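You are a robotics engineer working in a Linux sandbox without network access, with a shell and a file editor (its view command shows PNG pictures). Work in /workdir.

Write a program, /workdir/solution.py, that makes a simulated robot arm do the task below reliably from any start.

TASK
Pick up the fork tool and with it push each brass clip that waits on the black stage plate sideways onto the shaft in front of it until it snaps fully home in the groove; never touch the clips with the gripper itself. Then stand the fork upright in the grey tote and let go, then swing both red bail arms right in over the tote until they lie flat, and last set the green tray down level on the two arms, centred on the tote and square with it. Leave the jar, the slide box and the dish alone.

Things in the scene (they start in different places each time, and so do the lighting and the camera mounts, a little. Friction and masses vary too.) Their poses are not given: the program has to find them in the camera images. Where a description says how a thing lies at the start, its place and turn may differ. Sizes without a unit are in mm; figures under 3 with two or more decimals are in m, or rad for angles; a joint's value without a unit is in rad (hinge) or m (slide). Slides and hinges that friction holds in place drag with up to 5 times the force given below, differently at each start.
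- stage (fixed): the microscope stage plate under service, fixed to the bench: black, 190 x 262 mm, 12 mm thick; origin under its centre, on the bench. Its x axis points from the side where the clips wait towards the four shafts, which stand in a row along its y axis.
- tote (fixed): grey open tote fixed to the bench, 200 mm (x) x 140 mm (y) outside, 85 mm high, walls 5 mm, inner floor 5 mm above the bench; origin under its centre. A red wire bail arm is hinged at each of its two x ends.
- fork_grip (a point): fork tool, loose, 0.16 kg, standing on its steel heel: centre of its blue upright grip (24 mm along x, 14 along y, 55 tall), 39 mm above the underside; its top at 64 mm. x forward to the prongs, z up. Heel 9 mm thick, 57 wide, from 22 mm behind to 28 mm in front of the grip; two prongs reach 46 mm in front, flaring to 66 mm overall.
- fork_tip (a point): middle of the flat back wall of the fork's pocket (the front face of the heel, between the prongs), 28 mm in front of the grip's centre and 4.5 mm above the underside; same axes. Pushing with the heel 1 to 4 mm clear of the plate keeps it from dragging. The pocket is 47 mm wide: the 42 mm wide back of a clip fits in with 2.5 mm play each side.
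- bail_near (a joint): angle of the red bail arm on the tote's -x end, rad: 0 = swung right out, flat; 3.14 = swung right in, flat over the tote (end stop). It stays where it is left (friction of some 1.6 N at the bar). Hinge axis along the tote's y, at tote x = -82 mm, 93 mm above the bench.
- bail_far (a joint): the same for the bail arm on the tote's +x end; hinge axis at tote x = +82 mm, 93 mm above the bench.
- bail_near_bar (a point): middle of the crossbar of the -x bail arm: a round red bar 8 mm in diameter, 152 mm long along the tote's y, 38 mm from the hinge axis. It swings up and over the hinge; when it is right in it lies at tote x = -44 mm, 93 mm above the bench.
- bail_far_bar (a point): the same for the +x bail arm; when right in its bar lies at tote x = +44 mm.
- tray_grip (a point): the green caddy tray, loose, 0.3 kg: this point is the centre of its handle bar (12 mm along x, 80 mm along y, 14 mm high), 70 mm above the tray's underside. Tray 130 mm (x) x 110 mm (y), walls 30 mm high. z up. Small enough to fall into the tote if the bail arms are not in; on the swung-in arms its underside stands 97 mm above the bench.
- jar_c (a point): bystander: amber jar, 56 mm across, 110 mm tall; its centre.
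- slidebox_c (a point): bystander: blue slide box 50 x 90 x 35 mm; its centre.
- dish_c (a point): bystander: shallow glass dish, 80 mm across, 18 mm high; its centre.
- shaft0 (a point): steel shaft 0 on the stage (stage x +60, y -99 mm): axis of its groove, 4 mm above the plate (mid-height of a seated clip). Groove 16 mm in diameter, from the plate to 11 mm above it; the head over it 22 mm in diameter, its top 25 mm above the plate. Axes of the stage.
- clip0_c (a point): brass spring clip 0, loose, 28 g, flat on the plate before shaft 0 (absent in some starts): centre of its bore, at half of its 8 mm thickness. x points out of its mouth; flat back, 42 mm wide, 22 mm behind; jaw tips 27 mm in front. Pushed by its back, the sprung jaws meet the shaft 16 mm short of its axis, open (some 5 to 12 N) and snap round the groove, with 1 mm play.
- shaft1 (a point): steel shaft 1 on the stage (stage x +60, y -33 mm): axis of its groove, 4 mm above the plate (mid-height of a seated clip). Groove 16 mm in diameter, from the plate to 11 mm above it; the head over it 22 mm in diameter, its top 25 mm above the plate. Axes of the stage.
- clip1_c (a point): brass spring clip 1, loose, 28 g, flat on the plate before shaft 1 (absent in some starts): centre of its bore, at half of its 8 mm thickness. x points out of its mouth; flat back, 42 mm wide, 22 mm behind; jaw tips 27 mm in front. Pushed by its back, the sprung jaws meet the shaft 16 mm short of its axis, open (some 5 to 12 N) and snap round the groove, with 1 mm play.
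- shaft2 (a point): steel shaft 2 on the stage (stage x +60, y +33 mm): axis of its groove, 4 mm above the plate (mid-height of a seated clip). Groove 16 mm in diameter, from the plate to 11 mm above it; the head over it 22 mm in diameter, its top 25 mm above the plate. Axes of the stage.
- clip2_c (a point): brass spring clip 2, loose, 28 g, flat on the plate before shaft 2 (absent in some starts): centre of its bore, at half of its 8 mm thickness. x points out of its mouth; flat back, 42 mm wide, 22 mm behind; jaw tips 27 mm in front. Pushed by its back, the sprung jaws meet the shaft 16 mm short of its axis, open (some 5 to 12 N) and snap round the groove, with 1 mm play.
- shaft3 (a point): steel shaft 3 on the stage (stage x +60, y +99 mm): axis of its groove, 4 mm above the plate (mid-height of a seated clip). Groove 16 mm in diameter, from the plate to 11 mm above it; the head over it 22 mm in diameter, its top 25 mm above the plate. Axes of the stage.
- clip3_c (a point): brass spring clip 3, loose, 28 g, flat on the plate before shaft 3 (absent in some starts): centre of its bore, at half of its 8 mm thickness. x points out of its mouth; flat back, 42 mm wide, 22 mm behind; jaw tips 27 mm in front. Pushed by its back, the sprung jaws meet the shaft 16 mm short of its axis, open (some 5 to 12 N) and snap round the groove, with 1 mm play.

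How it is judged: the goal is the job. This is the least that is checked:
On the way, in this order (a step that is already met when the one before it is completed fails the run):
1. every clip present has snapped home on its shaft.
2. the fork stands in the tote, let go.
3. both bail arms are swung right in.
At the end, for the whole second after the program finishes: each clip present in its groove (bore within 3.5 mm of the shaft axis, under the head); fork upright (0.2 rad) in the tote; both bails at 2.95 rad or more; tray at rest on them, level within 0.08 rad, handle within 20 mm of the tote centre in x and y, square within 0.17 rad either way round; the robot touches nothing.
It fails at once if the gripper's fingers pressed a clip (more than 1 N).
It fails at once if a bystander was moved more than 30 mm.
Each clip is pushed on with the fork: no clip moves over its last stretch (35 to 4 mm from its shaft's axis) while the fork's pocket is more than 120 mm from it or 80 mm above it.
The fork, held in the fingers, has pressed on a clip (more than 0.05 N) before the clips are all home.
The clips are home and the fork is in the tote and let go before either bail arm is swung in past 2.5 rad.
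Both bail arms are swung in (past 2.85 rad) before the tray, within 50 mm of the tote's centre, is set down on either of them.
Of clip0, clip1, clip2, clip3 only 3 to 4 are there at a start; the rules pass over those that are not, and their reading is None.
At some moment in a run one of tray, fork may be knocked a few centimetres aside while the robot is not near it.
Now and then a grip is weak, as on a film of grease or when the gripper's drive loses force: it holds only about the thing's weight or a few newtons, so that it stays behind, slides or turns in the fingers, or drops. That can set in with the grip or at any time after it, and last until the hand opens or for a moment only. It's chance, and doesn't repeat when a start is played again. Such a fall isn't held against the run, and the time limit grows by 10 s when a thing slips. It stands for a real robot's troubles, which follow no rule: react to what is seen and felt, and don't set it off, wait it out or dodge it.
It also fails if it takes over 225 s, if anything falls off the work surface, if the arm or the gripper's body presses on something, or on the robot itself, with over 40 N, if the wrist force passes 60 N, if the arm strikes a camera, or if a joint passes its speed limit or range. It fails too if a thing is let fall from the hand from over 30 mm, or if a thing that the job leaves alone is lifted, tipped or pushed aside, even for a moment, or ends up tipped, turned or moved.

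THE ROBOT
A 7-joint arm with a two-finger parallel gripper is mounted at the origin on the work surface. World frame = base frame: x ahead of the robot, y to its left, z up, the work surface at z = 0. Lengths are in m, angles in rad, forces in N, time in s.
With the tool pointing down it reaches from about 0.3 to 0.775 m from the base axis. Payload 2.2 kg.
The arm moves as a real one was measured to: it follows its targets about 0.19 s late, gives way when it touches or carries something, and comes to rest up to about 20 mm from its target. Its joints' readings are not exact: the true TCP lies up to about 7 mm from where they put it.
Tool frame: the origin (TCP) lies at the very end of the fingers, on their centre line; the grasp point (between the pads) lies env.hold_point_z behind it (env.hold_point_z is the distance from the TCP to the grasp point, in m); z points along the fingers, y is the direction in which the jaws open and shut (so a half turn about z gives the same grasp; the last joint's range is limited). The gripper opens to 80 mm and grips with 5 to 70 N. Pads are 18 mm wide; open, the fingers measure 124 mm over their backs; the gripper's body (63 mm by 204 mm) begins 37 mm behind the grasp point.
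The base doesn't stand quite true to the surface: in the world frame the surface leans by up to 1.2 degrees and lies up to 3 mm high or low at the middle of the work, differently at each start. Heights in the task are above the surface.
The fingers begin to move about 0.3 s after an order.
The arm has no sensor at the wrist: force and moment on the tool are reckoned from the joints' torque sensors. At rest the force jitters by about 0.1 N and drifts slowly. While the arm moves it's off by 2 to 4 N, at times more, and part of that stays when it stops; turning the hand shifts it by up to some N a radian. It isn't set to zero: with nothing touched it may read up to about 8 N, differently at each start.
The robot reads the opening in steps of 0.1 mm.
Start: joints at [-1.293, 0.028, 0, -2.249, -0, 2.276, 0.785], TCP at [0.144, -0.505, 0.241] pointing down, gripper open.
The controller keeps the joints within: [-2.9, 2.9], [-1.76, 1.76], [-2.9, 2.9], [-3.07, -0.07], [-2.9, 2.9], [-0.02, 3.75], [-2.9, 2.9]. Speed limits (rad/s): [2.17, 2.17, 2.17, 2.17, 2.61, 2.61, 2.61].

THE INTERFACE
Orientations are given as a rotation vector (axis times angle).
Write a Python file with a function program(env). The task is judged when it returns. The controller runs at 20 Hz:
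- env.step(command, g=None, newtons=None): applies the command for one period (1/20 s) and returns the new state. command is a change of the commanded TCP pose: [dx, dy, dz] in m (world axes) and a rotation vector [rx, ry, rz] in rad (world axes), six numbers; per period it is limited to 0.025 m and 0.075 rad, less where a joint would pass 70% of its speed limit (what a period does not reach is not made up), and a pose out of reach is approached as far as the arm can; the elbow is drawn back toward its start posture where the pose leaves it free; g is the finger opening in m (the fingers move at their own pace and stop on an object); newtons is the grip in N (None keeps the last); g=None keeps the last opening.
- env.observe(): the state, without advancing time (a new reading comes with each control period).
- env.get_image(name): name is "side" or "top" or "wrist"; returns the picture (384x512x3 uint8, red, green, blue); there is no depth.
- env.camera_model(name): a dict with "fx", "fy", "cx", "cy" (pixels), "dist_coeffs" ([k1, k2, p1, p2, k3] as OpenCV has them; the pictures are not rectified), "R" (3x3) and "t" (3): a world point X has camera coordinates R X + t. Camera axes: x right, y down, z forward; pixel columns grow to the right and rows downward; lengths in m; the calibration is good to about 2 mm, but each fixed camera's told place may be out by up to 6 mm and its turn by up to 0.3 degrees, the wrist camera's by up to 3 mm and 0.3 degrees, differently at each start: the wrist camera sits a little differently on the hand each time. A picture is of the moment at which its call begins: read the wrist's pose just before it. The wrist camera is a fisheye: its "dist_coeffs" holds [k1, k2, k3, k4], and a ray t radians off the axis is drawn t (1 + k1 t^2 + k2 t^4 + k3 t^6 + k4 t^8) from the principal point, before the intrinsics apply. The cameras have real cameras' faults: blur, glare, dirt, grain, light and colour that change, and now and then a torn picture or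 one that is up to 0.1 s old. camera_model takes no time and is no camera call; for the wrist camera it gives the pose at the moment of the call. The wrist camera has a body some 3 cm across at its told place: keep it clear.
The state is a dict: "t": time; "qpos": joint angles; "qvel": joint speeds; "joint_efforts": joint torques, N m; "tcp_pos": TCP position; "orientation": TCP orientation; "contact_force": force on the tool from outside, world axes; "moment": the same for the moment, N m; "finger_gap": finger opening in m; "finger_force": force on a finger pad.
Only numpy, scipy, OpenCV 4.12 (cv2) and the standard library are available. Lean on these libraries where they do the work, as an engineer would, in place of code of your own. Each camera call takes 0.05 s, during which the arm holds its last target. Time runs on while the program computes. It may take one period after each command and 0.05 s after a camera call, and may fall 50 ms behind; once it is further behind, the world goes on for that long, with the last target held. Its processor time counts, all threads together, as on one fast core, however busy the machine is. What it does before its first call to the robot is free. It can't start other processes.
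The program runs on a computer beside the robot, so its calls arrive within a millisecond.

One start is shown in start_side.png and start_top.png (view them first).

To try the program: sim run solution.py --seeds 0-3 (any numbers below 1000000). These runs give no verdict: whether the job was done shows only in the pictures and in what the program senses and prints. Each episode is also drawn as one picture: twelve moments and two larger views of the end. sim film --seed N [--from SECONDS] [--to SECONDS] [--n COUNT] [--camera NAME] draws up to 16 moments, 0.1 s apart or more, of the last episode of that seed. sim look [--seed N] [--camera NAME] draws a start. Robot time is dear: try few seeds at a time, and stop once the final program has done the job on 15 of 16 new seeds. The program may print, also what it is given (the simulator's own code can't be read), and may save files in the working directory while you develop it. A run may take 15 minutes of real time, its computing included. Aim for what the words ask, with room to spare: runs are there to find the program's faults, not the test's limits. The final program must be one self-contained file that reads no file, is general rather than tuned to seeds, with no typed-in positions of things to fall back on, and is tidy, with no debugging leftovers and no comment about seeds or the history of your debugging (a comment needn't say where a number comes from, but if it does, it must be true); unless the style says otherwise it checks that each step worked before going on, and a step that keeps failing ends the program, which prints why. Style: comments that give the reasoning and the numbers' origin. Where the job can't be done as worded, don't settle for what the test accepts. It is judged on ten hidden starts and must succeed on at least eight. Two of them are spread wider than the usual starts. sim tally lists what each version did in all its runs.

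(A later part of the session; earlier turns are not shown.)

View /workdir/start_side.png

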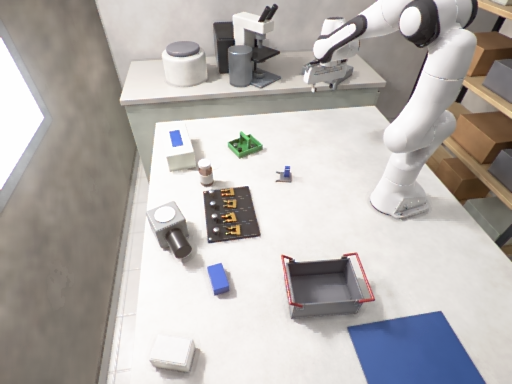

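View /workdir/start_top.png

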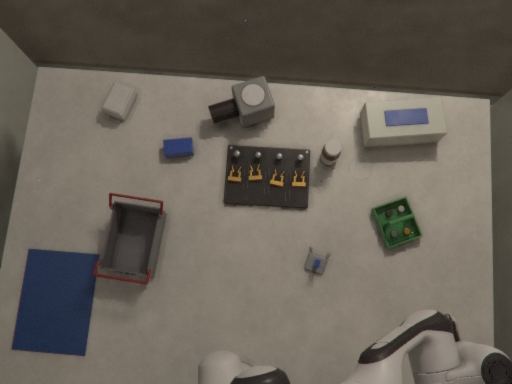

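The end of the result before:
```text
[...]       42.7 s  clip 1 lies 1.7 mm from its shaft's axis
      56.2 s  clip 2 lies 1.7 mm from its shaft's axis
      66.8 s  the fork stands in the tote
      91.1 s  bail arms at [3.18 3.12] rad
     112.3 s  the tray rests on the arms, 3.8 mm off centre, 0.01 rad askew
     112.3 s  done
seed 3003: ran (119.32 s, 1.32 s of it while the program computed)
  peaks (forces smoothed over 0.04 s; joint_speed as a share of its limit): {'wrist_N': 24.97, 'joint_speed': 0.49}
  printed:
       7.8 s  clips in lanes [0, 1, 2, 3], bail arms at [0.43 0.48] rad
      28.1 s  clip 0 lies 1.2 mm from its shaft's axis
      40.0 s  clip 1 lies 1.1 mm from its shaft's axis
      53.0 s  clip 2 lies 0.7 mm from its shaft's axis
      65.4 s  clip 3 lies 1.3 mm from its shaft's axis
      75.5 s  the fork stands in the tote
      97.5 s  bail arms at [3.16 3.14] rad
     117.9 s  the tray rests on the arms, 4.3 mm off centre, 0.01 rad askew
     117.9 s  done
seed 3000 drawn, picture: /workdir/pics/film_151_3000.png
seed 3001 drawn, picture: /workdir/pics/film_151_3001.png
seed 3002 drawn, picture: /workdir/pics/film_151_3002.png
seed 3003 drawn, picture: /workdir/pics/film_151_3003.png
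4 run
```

```bash
cd /workdir && sim run solution.py --seeds 3004-3007 | tee v2.txt | grep -v "drawn"
```

```text
seed 3004: ran (109.21 s, 0.91 s of it while the program computed)
  peaks (forces smoothed over 0.04 s; joint_speed as a share of its limit): {'wrist_N': 19.78, 'joint_speed': 0.47}
  printed:
       8.9 s  clips in lanes [0, 2, 3], bail arms at [0.59 0.25] rad
      29.3 s  clip 0 lies 0.6 mm from its shaft's axis
      41.6 s  clip 2 lies 2.3 mm from its shaft's axis
      52.4 s  clip 3 lies 2.3 mm from its shaft's axis
      63.6 s  the fork stands in the tote
      87.7 s  bail arms at [3.15 3.12] rad
     107.7 s  the tray rests on the arms, 3.4 mm off centre, 0.01 rad askew
     107.7 s  done
seed 3005: ran (104.33 s, 0.93 s of it while the program computed)
  peaks (forces smoothed over 0.04 s; joint_speed as a share of its limit): {'wrist_N': 21.74, 'joint_speed': 0.44}
  printed:
       8.7 s  clips in lanes [0, 1, 2], bail arms at [0.62 0.39] rad
      29.2 s  clip 0 lies 0.7 mm from its shaft's axis
      39.8 s  clip 1 lies 1.2 mm from its shaft's axis
      51.6 s  clip 2 lies 1.0 mm from its shaft's axis
      62.4 s  the fork stands in the tote
      83.6 s  bail arms at [3.17 3.13] rad
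     102.8 s  the tray rests on the arms, 3.3 mm off centre, 0.01 rad askew
     102.8 s  done
seed 3006: ran (165.62 s, 0.92 s of it while the program computed)
  peaks (forces smoothed over 0.04 s; joint_speed as a share of its limit): {'wrist_N': 19.92, 'joint_speed': 0.47}
  printed:
       7.3 s  clips in lanes [0, 1, 2, 3], bail arms at [0.08 0.17] rad
      16.4 s  slip: the fingers went from 23.7 to 19.1 mm
      38.8 s  slip: the fork has slid 1 mm and swung -0.12 rad
      47.4 s  moving the fork to where it can be taken the working way
      69.6 s  clip 0 lies 1.9 mm from its shaft's axis
      82.3 s  clip 1 lies 2.3 mm from its shaft's axis
      93.1 s  clip 2 lies 1.9 mm from its shaft's axis
     103.7 s  clip 3 lies 1.8 mm from its shaft's axis
     113.9 s  the fork stands in the tote
     141.0 s  bail arms at [3.2  3.17] rad
     164.2 s  the tray rests on the arms, 3.3 mm off centre, 0.01 rad askew
     164.2 s  done
seed 3007: ran (126.8 s, 1.15 s of it while the program computed)
  peaks (forces smoothed over 0.04 s; joint_speed as a share of its limit): {'wrist_N': 17.76, 'joint_speed': 0.45}
  printed:
       8.2 s  clips in lanes [0, 1, 2, 3], bail arms at [0.43 0.71] rad
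      29.5 s  clip 0 lies 1.5 mm from its shaft's axis
      42.9 s  clip 1 lies 2.4 mm from its shaft's axis
      56.9 s  clip 2 lies 1.9 mm from its shaft's axis
      70.1 s  clip 3 lies 2.9 mm from its shaft's axis
      80.9 s  the fork stands in the tote
     103.4 s  bail arms at [3.2  3.13] rad
     125.3 s  the tray rests on the arms, 5.9 mm off centre, 0.01 rad askew
     125.3 s  done
4 run
```

```bash
cd /workdir && sim run solution.py --seeds 3008-3011 | tee v3.txt | grep -v "drawn"
```

```text
seed 3008: ran (113.22 s, 0.88 s of it while the program computed)
  peaks (forces smoothed over 0.04 s; joint_speed as a share of its limit): {'wrist_N': 24.35, 'joint_speed': 0.43}
  printed:
       9.2 s  clips in lanes [1, 2, 3], bail arms at [0.59 0.25] rad
      30.2 s  clip 1 lies 1.4 mm from its shaft's axis
      41.1 s  clip 2 lies 1.3 mm from its shaft's axis
      53.8 s  clip 3 lies 1.1 mm from its shaft's axis
      64.3 s  the fork stands in the tote
      88.6 s  bail arms at [3.19 3.15] rad
     111.8 s  the tray rests on the arms, 4.9 mm off centre, 0.01 rad askew
     111.8 s  done
seed 3009: ran (118.04 s, 0.89 s of it while the program computed)
  peaks (forces smoothed over 0.04 s; joint_speed as a share of its limit): {'wrist_N': 25.7, 'joint_speed': 0.48}
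  printed:
       7.4 s  clips in lanes [0, 1, 2, 3], bail arms at [0.58 0.68] rad
      27.9 s  clip 0 lies 1.2 mm from its shaft's axis
      40.7 s  clip 1 lies 1.8 mm from its shaft's axis
      52.3 s  clip 2 lies 1.9 mm from its shaft's axis
      65.2 s  clip 3 lies 1.9 mm from its shaft's axis
      75.3 s  the fork stands in the tote
      96.8 s  bail arms at [3.18 3.13] rad
     116.6 s  the tray rests on the arms, 3.6 mm off centre, 0.01 rad askew
     116.6 s  done
seed 3010: ran (116.85 s, 1.1 s of it while the program computed)
  peaks (forces smoothed over 0.04 s; joint_speed as a share of its limit): {'wrist_N': 17.85, 'joint_speed': 0.5}
  printed:
       7.8 s  clips in lanes [0, 1, 2, 3], bail arms at [0.53 0.31] rad
      27.2 s  clip 0 lies 0.5 mm from its shaft's axis
      40.3 s  clip 1 lies 1.3 mm from its shaft's axis
      52.5 s  clip 2 lies 1.1 mm from its shaft's axis
      62.7 s  clip 3 lies 1.0 mm from its shaft's axis
      73.3 s  the fork stands in the tote
      94.8 s  bail arms at [3.17 3.13] rad
     115.4 s  the tray rests on the arms, 3.7 mm off centre, 0.01 rad askew
     115.4 s  done
seed 3011: ran (108.69 s, 0.94 s of it while the program computed)
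  peaks (forces smoothed over 0.04 s; joint_speed as a share of its limit): {'wrist_N': 20.33, 'joint_speed': 0.44}
  printed:
       9.1 s  clips in lanes [0, 1, 3], bail arms at [0.21 0.61] rad
      28.7 s  clip 0 lies 1.0 mm from its shaft's axis
      42.1 s  clip 1 lies 1.3 mm from its shaft's axis
      54.6 s  clip 3 lies 2.0 mm from its shaft's axis
      64.9 s  the fork stands in the tote
      86.9 s  bail arms at [3.2  3.13] rad
     107.2 s  the tray rests on the arms, 3.0 mm off centre, 0.01 rad askew
     107.2 s  done
4 run
```

```bash
cd /workdir && sim run solution.py --seeds 3012-3015 | tee v4.txt | grep -v "drawn"; sim tally | tail -22; md5sum solution.py; python3 - <<'E'
import cv2,glob,numpy as np,os
T,W=[],[]
for s in range(3000,3016):
    b=cv2.imread(max(glob.glob(f'pics/film_*_{s}.png'),key=os.path.getmtime))
    t=cv2.resize(b[770:950,790:1040],(300,216),interpolation=cv2.INTER_CUBIC);w=cv2.resize(b[795:915,235:360],(200,216),interpolation=cv2.INTER_CUBIC)
    im=np.clip(np.hstack([t,w])*1.4,0,255).astype(np.uint8);cv2.putText(im,str(s),(4,208),0,.6,(0,120,255),2);T.append(im)
cv2.imwrite('m.png',np.vstack([np.hstack(T[i:i+4]) for i in range(0,16,4)]))
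E
```

View /workdir/m.png

```text
seed 3012: ran (117.14 s, 0.89 s of it while the program computed)
  peaks (forces smoothed over 0.04 s; joint_speed as a share of its limit): {'wrist_N': 25.29, 'joint_speed': 0.43}
  printed:
       7.3 s  clips in lanes [0, 1, 2, 3], bail arms at [0.44 0.37] rad
      29.1 s  clip 0 lies 1.4 mm from its shaft's axis
      40.4 s  clip 1 lies 1.7 mm from its shaft's axis
      52.3 s  clip 2 lies 1.9 mm from its shaft's axis
      64.6 s  clip 3 lies 1.5 mm from its shaft's axis
      74.6 s  the fork stands in the tote
      96.9 s  bail arms at [3.15 3.14] rad
     115.7 s  the tray rests on the arms, 4.9 mm off centre, 0.00 rad askew
     115.7 s  done
seed 3013: ran (132.47 s, 1.22 s of it while the program computed)
  peaks (forces smoothed over 0.04 s; joint_speed as a share of its limit): {'wrist_N': 20.29, 'joint_speed': 0.51}
  printed:
       7.6 s  clips in lanes [0, 1, 2, 3], bail arms at [0.23 0.5 ] rad
      14.8 s  slip: the fingers went from 23.4 to 21.0 mm
      34.8 s  clip 0 lies 0.9 mm from its shaft's axis
      46.0 s  clip 1 lies 1.4 mm from its shaft's axis
      57.2 s  clip 2 lies 1.9 mm from its shaft's axis
      67.7 s  clip 3 lies 1.5 mm from its shaft's axis
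      78.1 s  the fork stands in the tote
     103.8 s  bail arms at [3.15 3.12] rad
     112.1 s  slip: the fingers went from 11.6 to 8.9 mm
     131.0 s  the tray rests on the arms, 6.5 mm off centre, 0.01 rad askew
     131.0 s  done
seed 3014: ran (124.05 s, 1.1 s of it while the program computed)
  peaks (forces smoothed over 0.04 s; joint_speed as a share of its limit): {'wrist_N': 24.74, 'joint_speed': 0.46}
  printed:
       8.2 s  clips in lanes [0, 1, 2, 3], bail arms at [0.21 0.33] rad
      27.0 s  clip 0 lies 1.4 mm from its shaft's axis
      38.3 s  clip 1 lies 1.6 mm from its shaft's axis
      50.3 s  clip 2 lies 2.5 mm from its shaft's axis
      63.8 s  clip 3 lies 1.4 mm from its shaft's axis
      75.5 s  the fork stands in the tote
     102.6 s  bail arms at [3.19 3.12] rad
     122.6 s  the tray rests on the arms, 5.3 mm off centre, 0.00 rad askew
     122.6 s  done
seed 3015: ran (111.24 s, 1.19 s of it while the program computed)
  peaks (forces smoothed over 0.04 s; joint_speed as a share of its limit): {'wrist_N': 23.69, 'joint_speed': 0.47}
  printed:
       8.9 s  clips in lanes [1, 2, 3], bail arms at [0.32 0.23] rad
      28.4 s  clip 1 lies 1.3 mm from its shaft's axis
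      41.0 s  clip 2 lies 1.1 mm from its shaft's axis
      54.7 s  clip 3 lies 1.5 mm from its shaft's axis
      65.0 s  the fork stands in the tote
      89.4 s  bail arms at [3.17 3.14] rad
     109.8 s  the tray rests on the arms, 4.2 mm off centre, 0.01 rad askew
     109.8 s  done
4 run
versions 1-8: 109 runs
version 9, dev.py: 4 runs, on seeds 1,11-12,14; peak wrist force 29 N, highest fall 76 mm, largest shift of a thing to be left alone 0 mm
version 10, dev.py: 4 runs, on seeds 2,8,12,14; peak wrist force 34 N, highest fall 104 mm, largest shift of a thing to be left alone 0 mm
version 11, dev.py: 4 runs, on seeds 8,217,226,230; peak wrist force 43 N, highest fall 0 mm, largest shift of a thing to be left alone 0 mm
version 12, dev_bail.py: 3 runs, on seeds 2,217,230; peak wrist force 37 N, highest fall 0 mm, largest shift of a thing to be left alone 0 mm
version 13, dev_bail.py: 2 runs, on seeds 5,230; peak wrist force 26 N, highest fall 0 mm, largest shift of a thing to be left alone 0 mm
version 14, dev_bail.py: 2 runs, on seeds 2,230; peak wrist force 30 N, highest fall 0 mm, largest shift of a thing to be left alone 0 mm
version 15, dev_turn.py: 2 runs, on seeds 227,232; peak wrist force 11 N, highest fall 0 mm, largest shift of a thing to be left alone 0 mm
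version 16, solution.py: 4 runs, on seeds 1000-1003; peak wrist force 23 N, highest fall 0 mm, largest shift of a thing to be left alone 0 mm
version 17, solution.py: 8 runs, on seeds 2000-2007; peak wrist force 28 N, highest fall 1 mm, largest shift of a thing to be left alone 0 mm
version 18, solution.py: 4 runs, on seeds 2008-2011; peak wrist force 28 N, highest fall 0 mm, largest shift of a thing to be left alone 0 mm
version 19, dev_stow.py: 1 runs, on seeds 2011; peak wrist force 6 N, highest fall 0 mm, largest shift of a thing to be left alone 0 mm
version 20, solution.py as it stands: 16 runs, on seeds 3000-3015; peak wrist force 26 N, highest fall 0 mm, largest shift of a thing to be left alone 15 mm
5a0425a678a0eacf83117a9d331f0b72  solution.py
```

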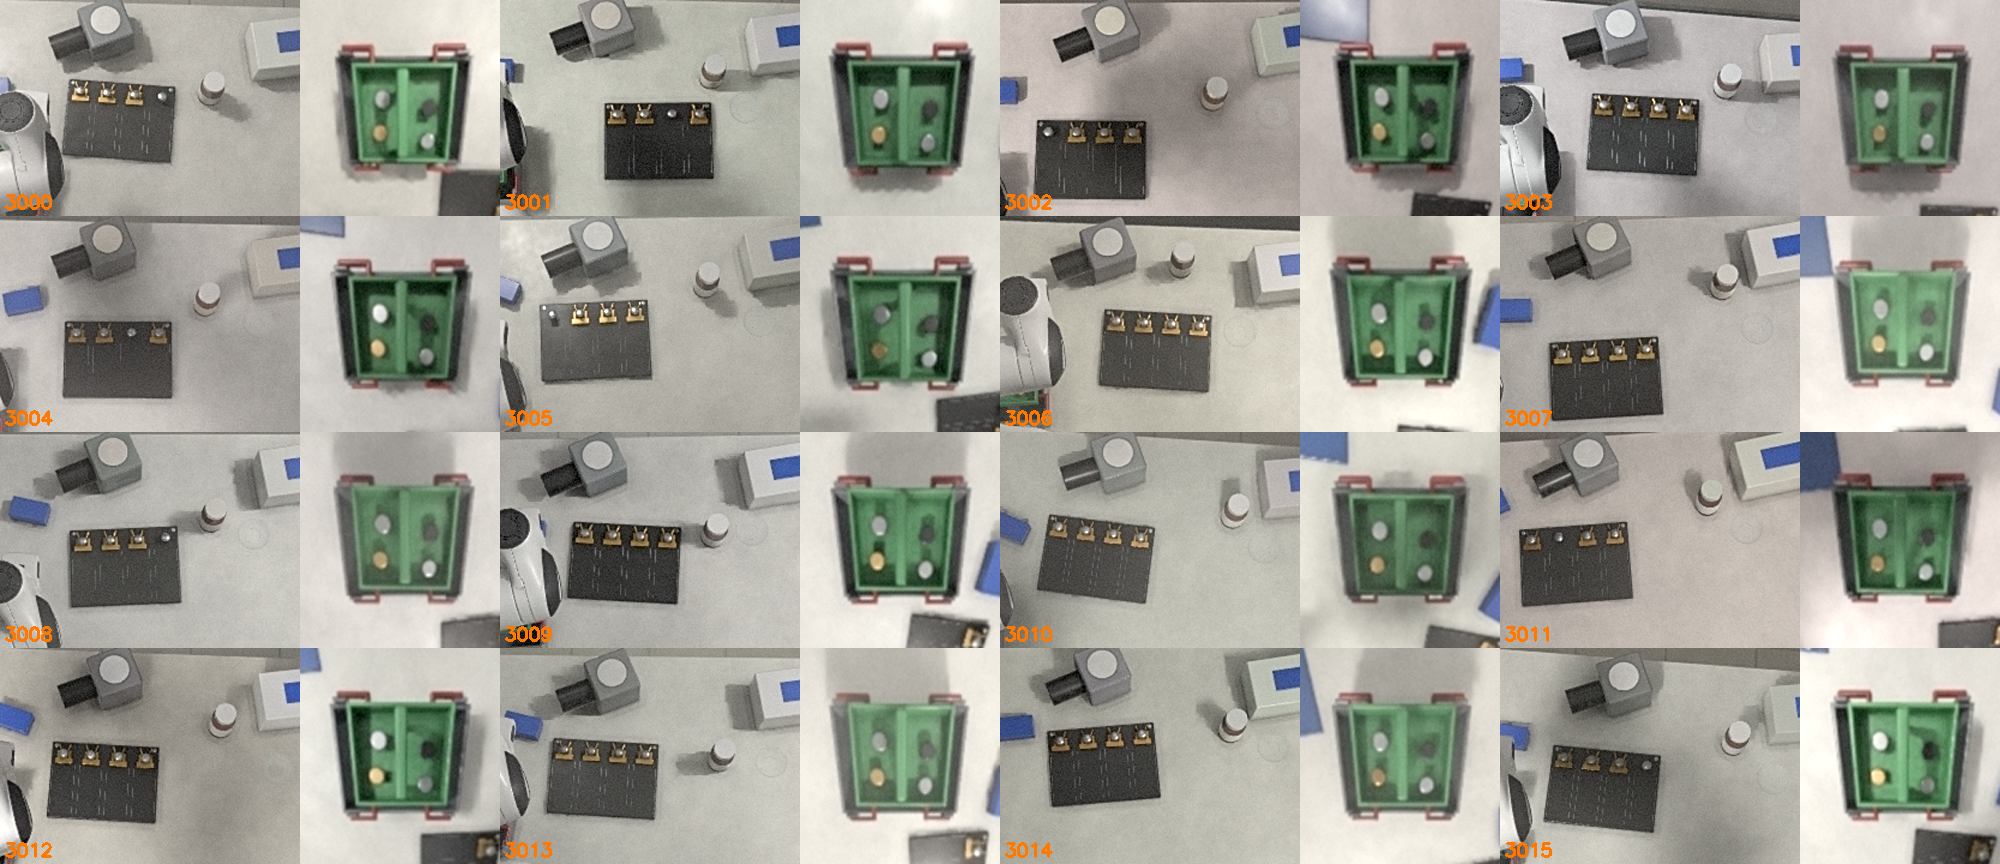

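```bash
cd /workdir && for s in $(seq 3000 3015); do sim film --seed $s --n 2 --camera top >/dev/null; done; python3 - <<'E'
import cv2,glob,numpy as np,os
T=[]
for s in range(3000,3016):
    b=cv2.imread(max(glob.glob(f'pics/part_*_{s}.png'),key=os.path.getmtime));h,w=b.shape[:2]
    a,c=cv2.cvtColor(b[:,:w//2],6).astype(np.float32),cv2.cvtColor(b[:,w//2:],6).astype(np.float32)
    f=lambda x:np.clip(128+(cv2.GaussianBlur(x,(0,0),.8)-cv2.GaussianBlur(x,(0,0),12))*3,0,255)
    im=np.dstack([f(c),f(c),f(a)]).astype(np.uint8)[int(h*.18):int(h*.62),int(w/2*.22):int(w/2*.82)]
    im=cv2.resize(im,(500,275),interpolation=cv2.INTER_CUBIC);cv2.putText(im,str(s),(4,268),0,.6,(0,255,255),2);T.append(im)
print(b.shape);cv2.imwrite('m.png',np.vstack([np.hstack(T[i:i+4]) for i in range(0,16,4)]))
E
```

View /workdir/m.png

```text
(450, 1200, 3)
```

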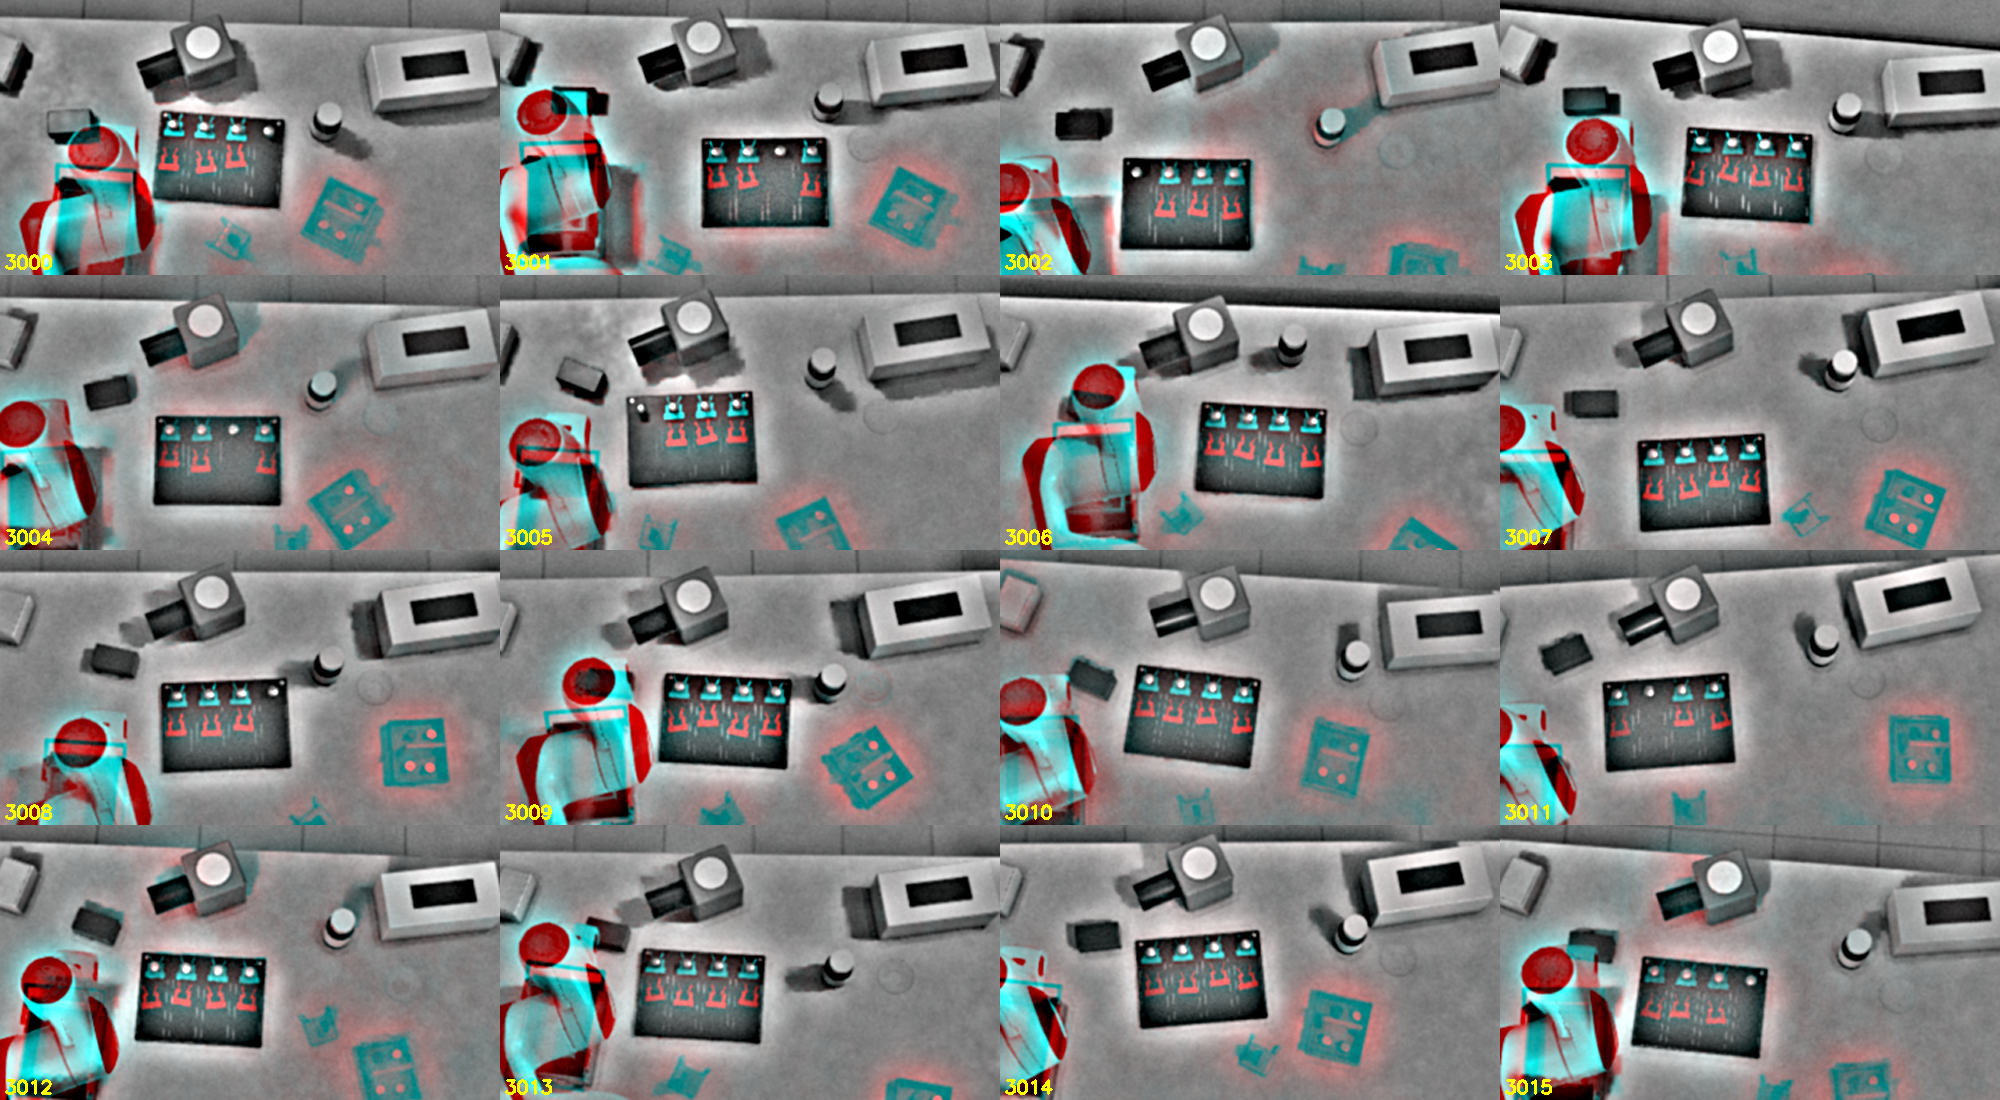

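```bash
cd /workdir && sim film --seed 3009 --n 9 --camera top; python3 - <<'E'
import cv2,glob,numpy as np,os
b=cv2.imread(max(glob.glob('pics/part_*_3009.png'),key=os.path.getmtime));h,w=b.shape[:2];print(b.shape)
T=[]
for i in range(9):
    t=b[i//3*h//3:(i//3+1)*h//3,i%3*w//3:(i%3+1)*w//3];H,W=t.shape[:2]
    z=cv2.resize(t[int(H*.28):int(H*.68),int(W*.5):int(W*.8)],(600,600),interpolation=cv2.INTER_CUBIC).astype(float)
    z=np.clip((z-np.median(z))*3+150,0,255).astype(np.uint8);z[:16,:80]=t[:16,:80];T.append(z)
cv2.imwrite('m.png',np.vstack([np.hstack(T[i:i+3]) for i in (0,3,6)]))
E
```

View /workdir/m.png

```text
picture: /workdir/pics/part_19_3009.png
(900, 1200, 3)
```

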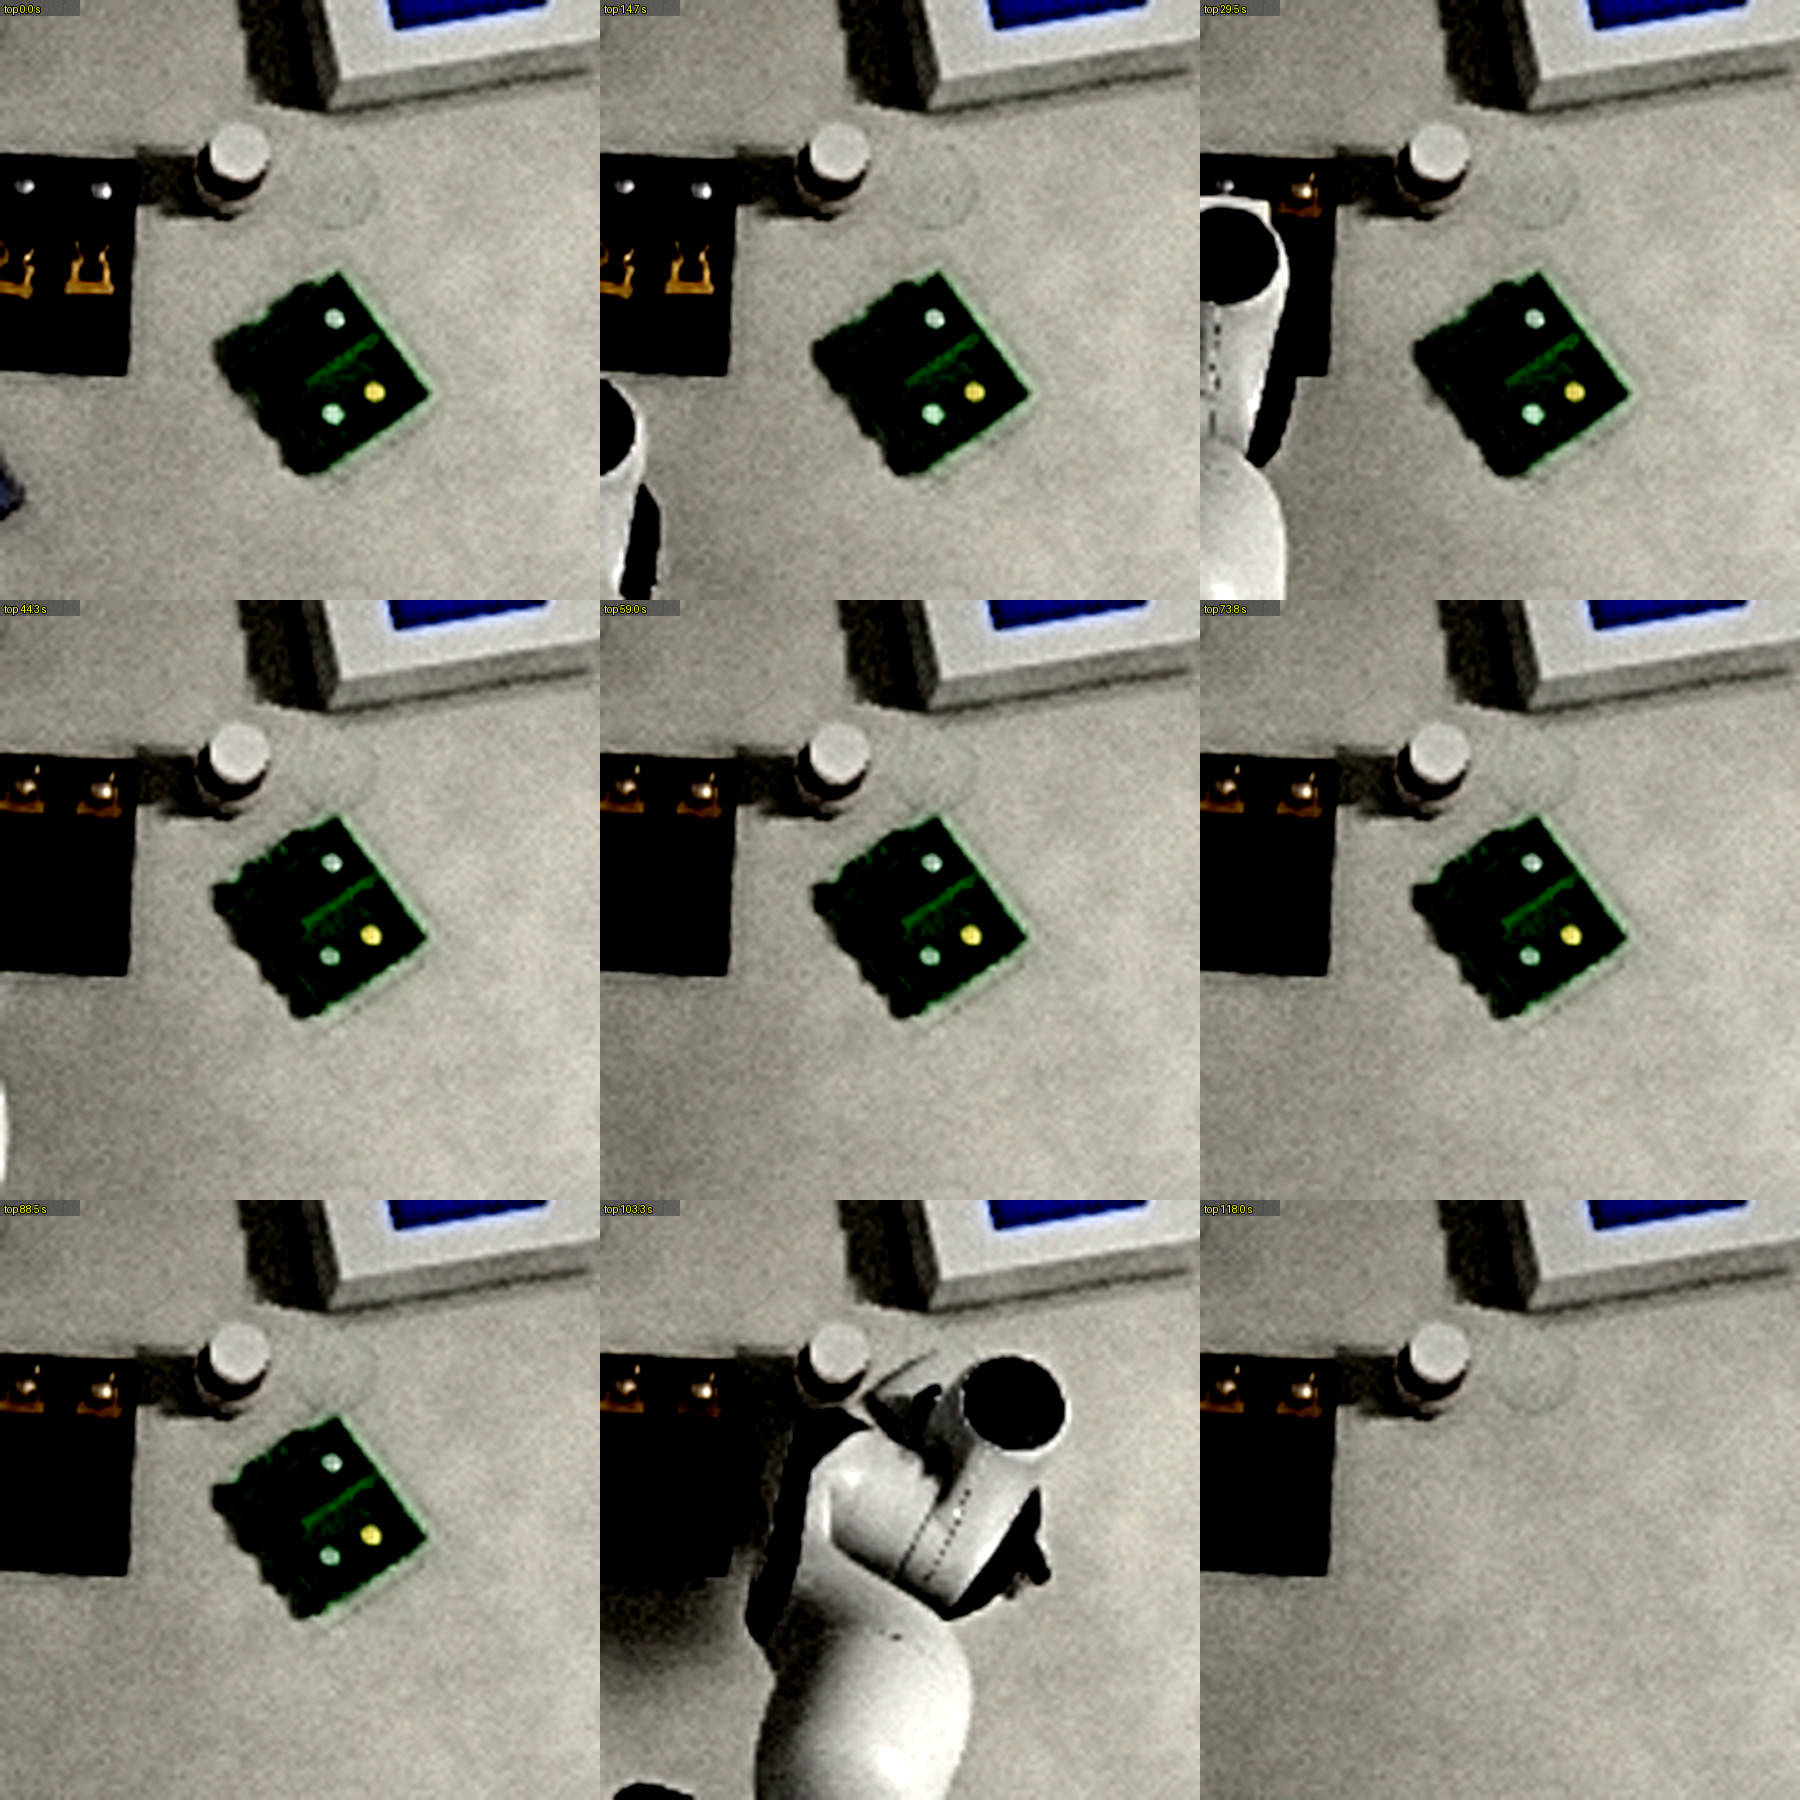

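```bash
cd /workdir && sim film --seed 3009 --from 29 --to 44 --n 16 --camera top >/dev/null; python3 - <<'E'
import cv2,glob,numpy as np,os
b=cv2.imread(max(glob.glob('pics/part_*_3009.png'),key=os.path.getmtime));h,w=b.shape[:2];T=[]
for i in range(16):
    t=b[i//4*h//4:(i//4+1)*h//4,i%4*w//4:(i%4+1)*w//4];H,W=t.shape[:2]
    z=cv2.resize(t[int(H*.25):int(H*.75),int(W*.38):int(W*.8)],(420,375),interpolation=cv2.INTER_CUBIC);z[:16,:80]=t[:16,:80];T.append(z)
cv2.imwrite('m.png',np.vstack([np.hstack(T[i:i+4]) for i in range(0,16,4)]))
E
grep -n "seed\|debug\|open(" solution.py; grep -c "" solution.py; md5sum solution.py; cat v?.txt | grep -o "ran ([0-9.]*" | cut -c6- | sort -n | sed -n '1p;$p'
```

View /workdir/m.png

```text
1416
5a0425a678a0eacf83117a9d331f0b72  solution.py
104.33
165.62
```

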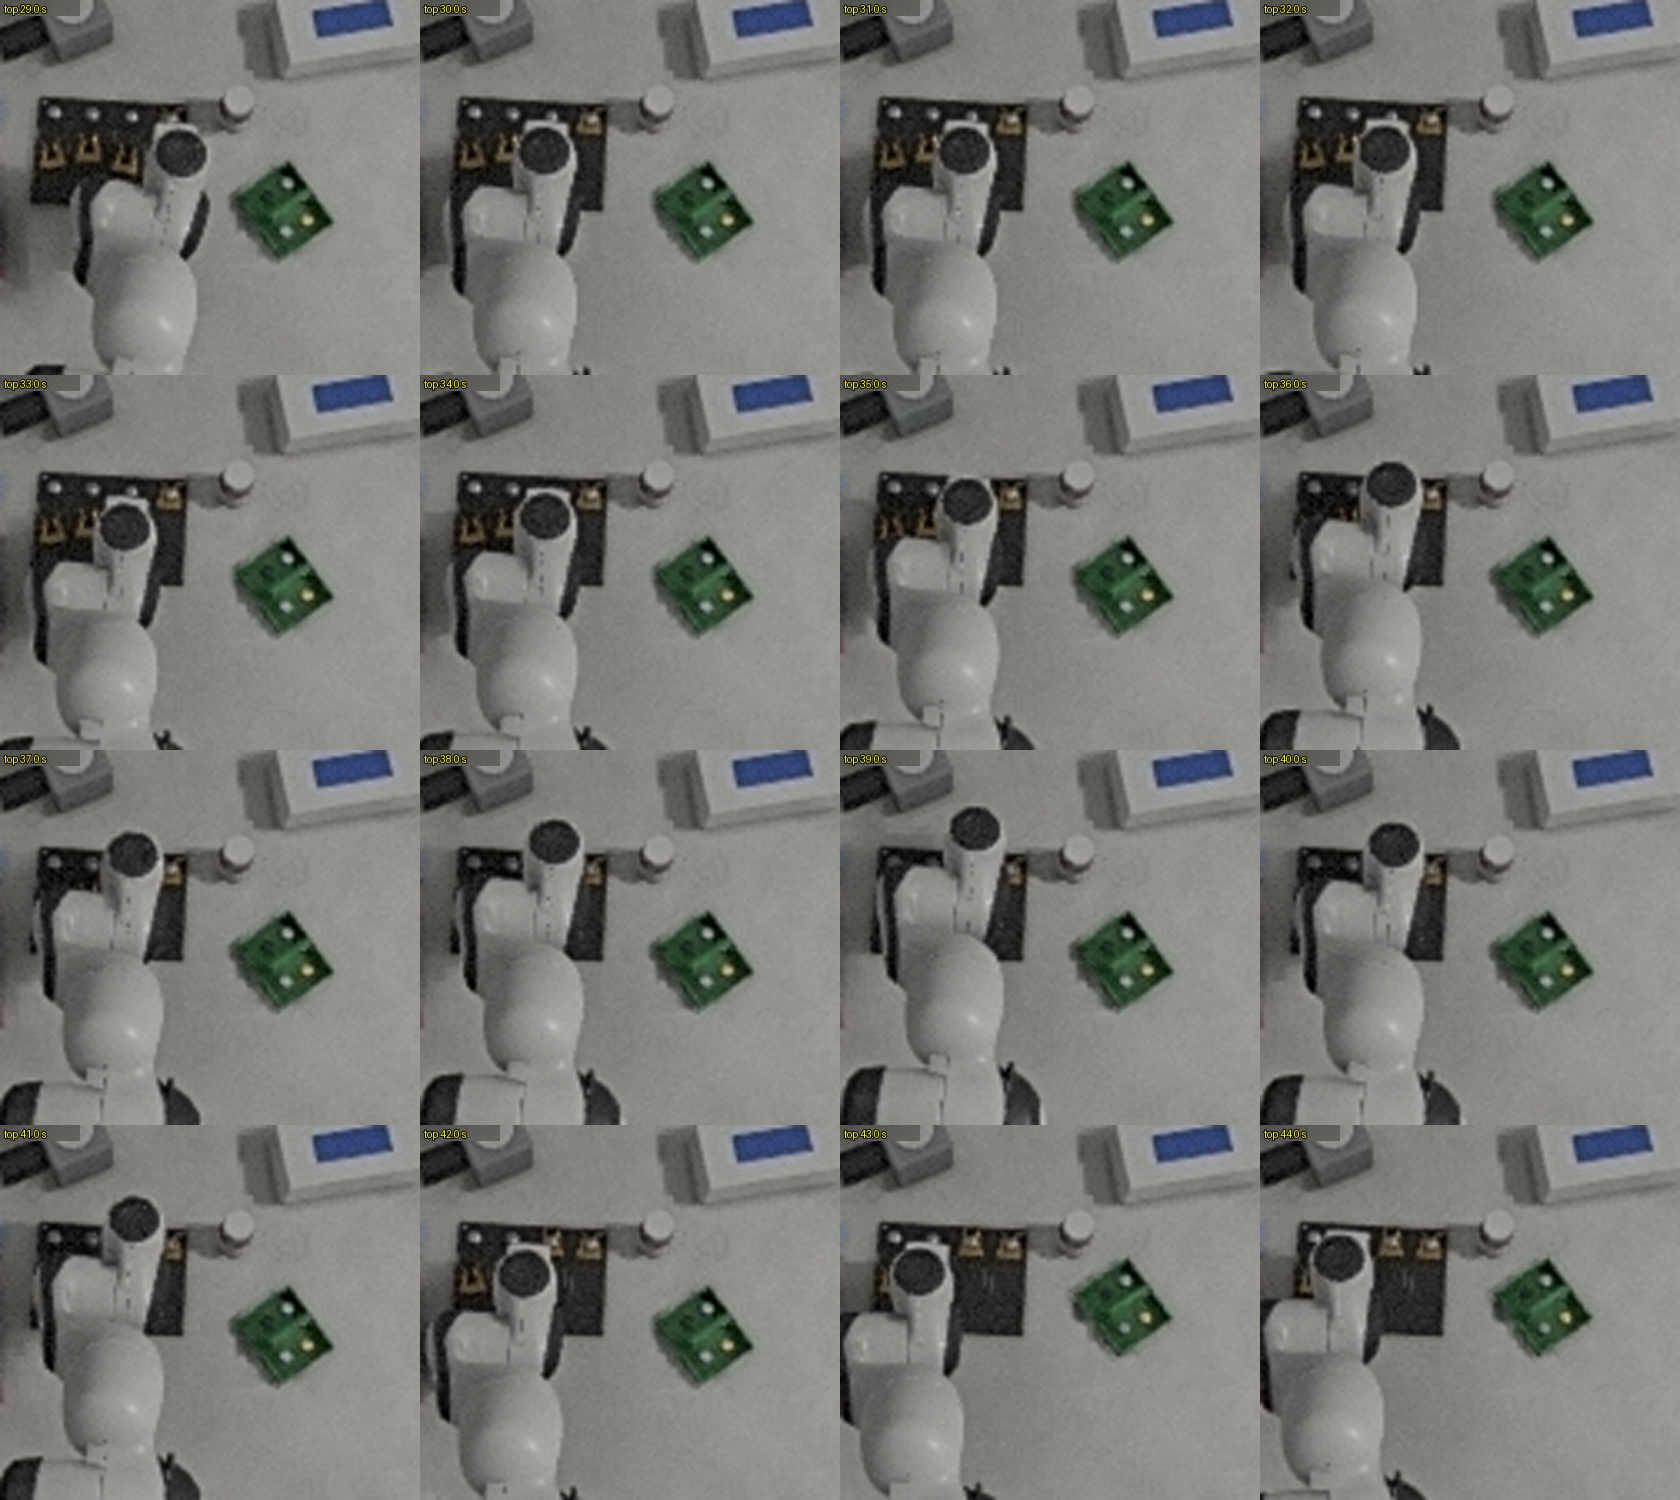

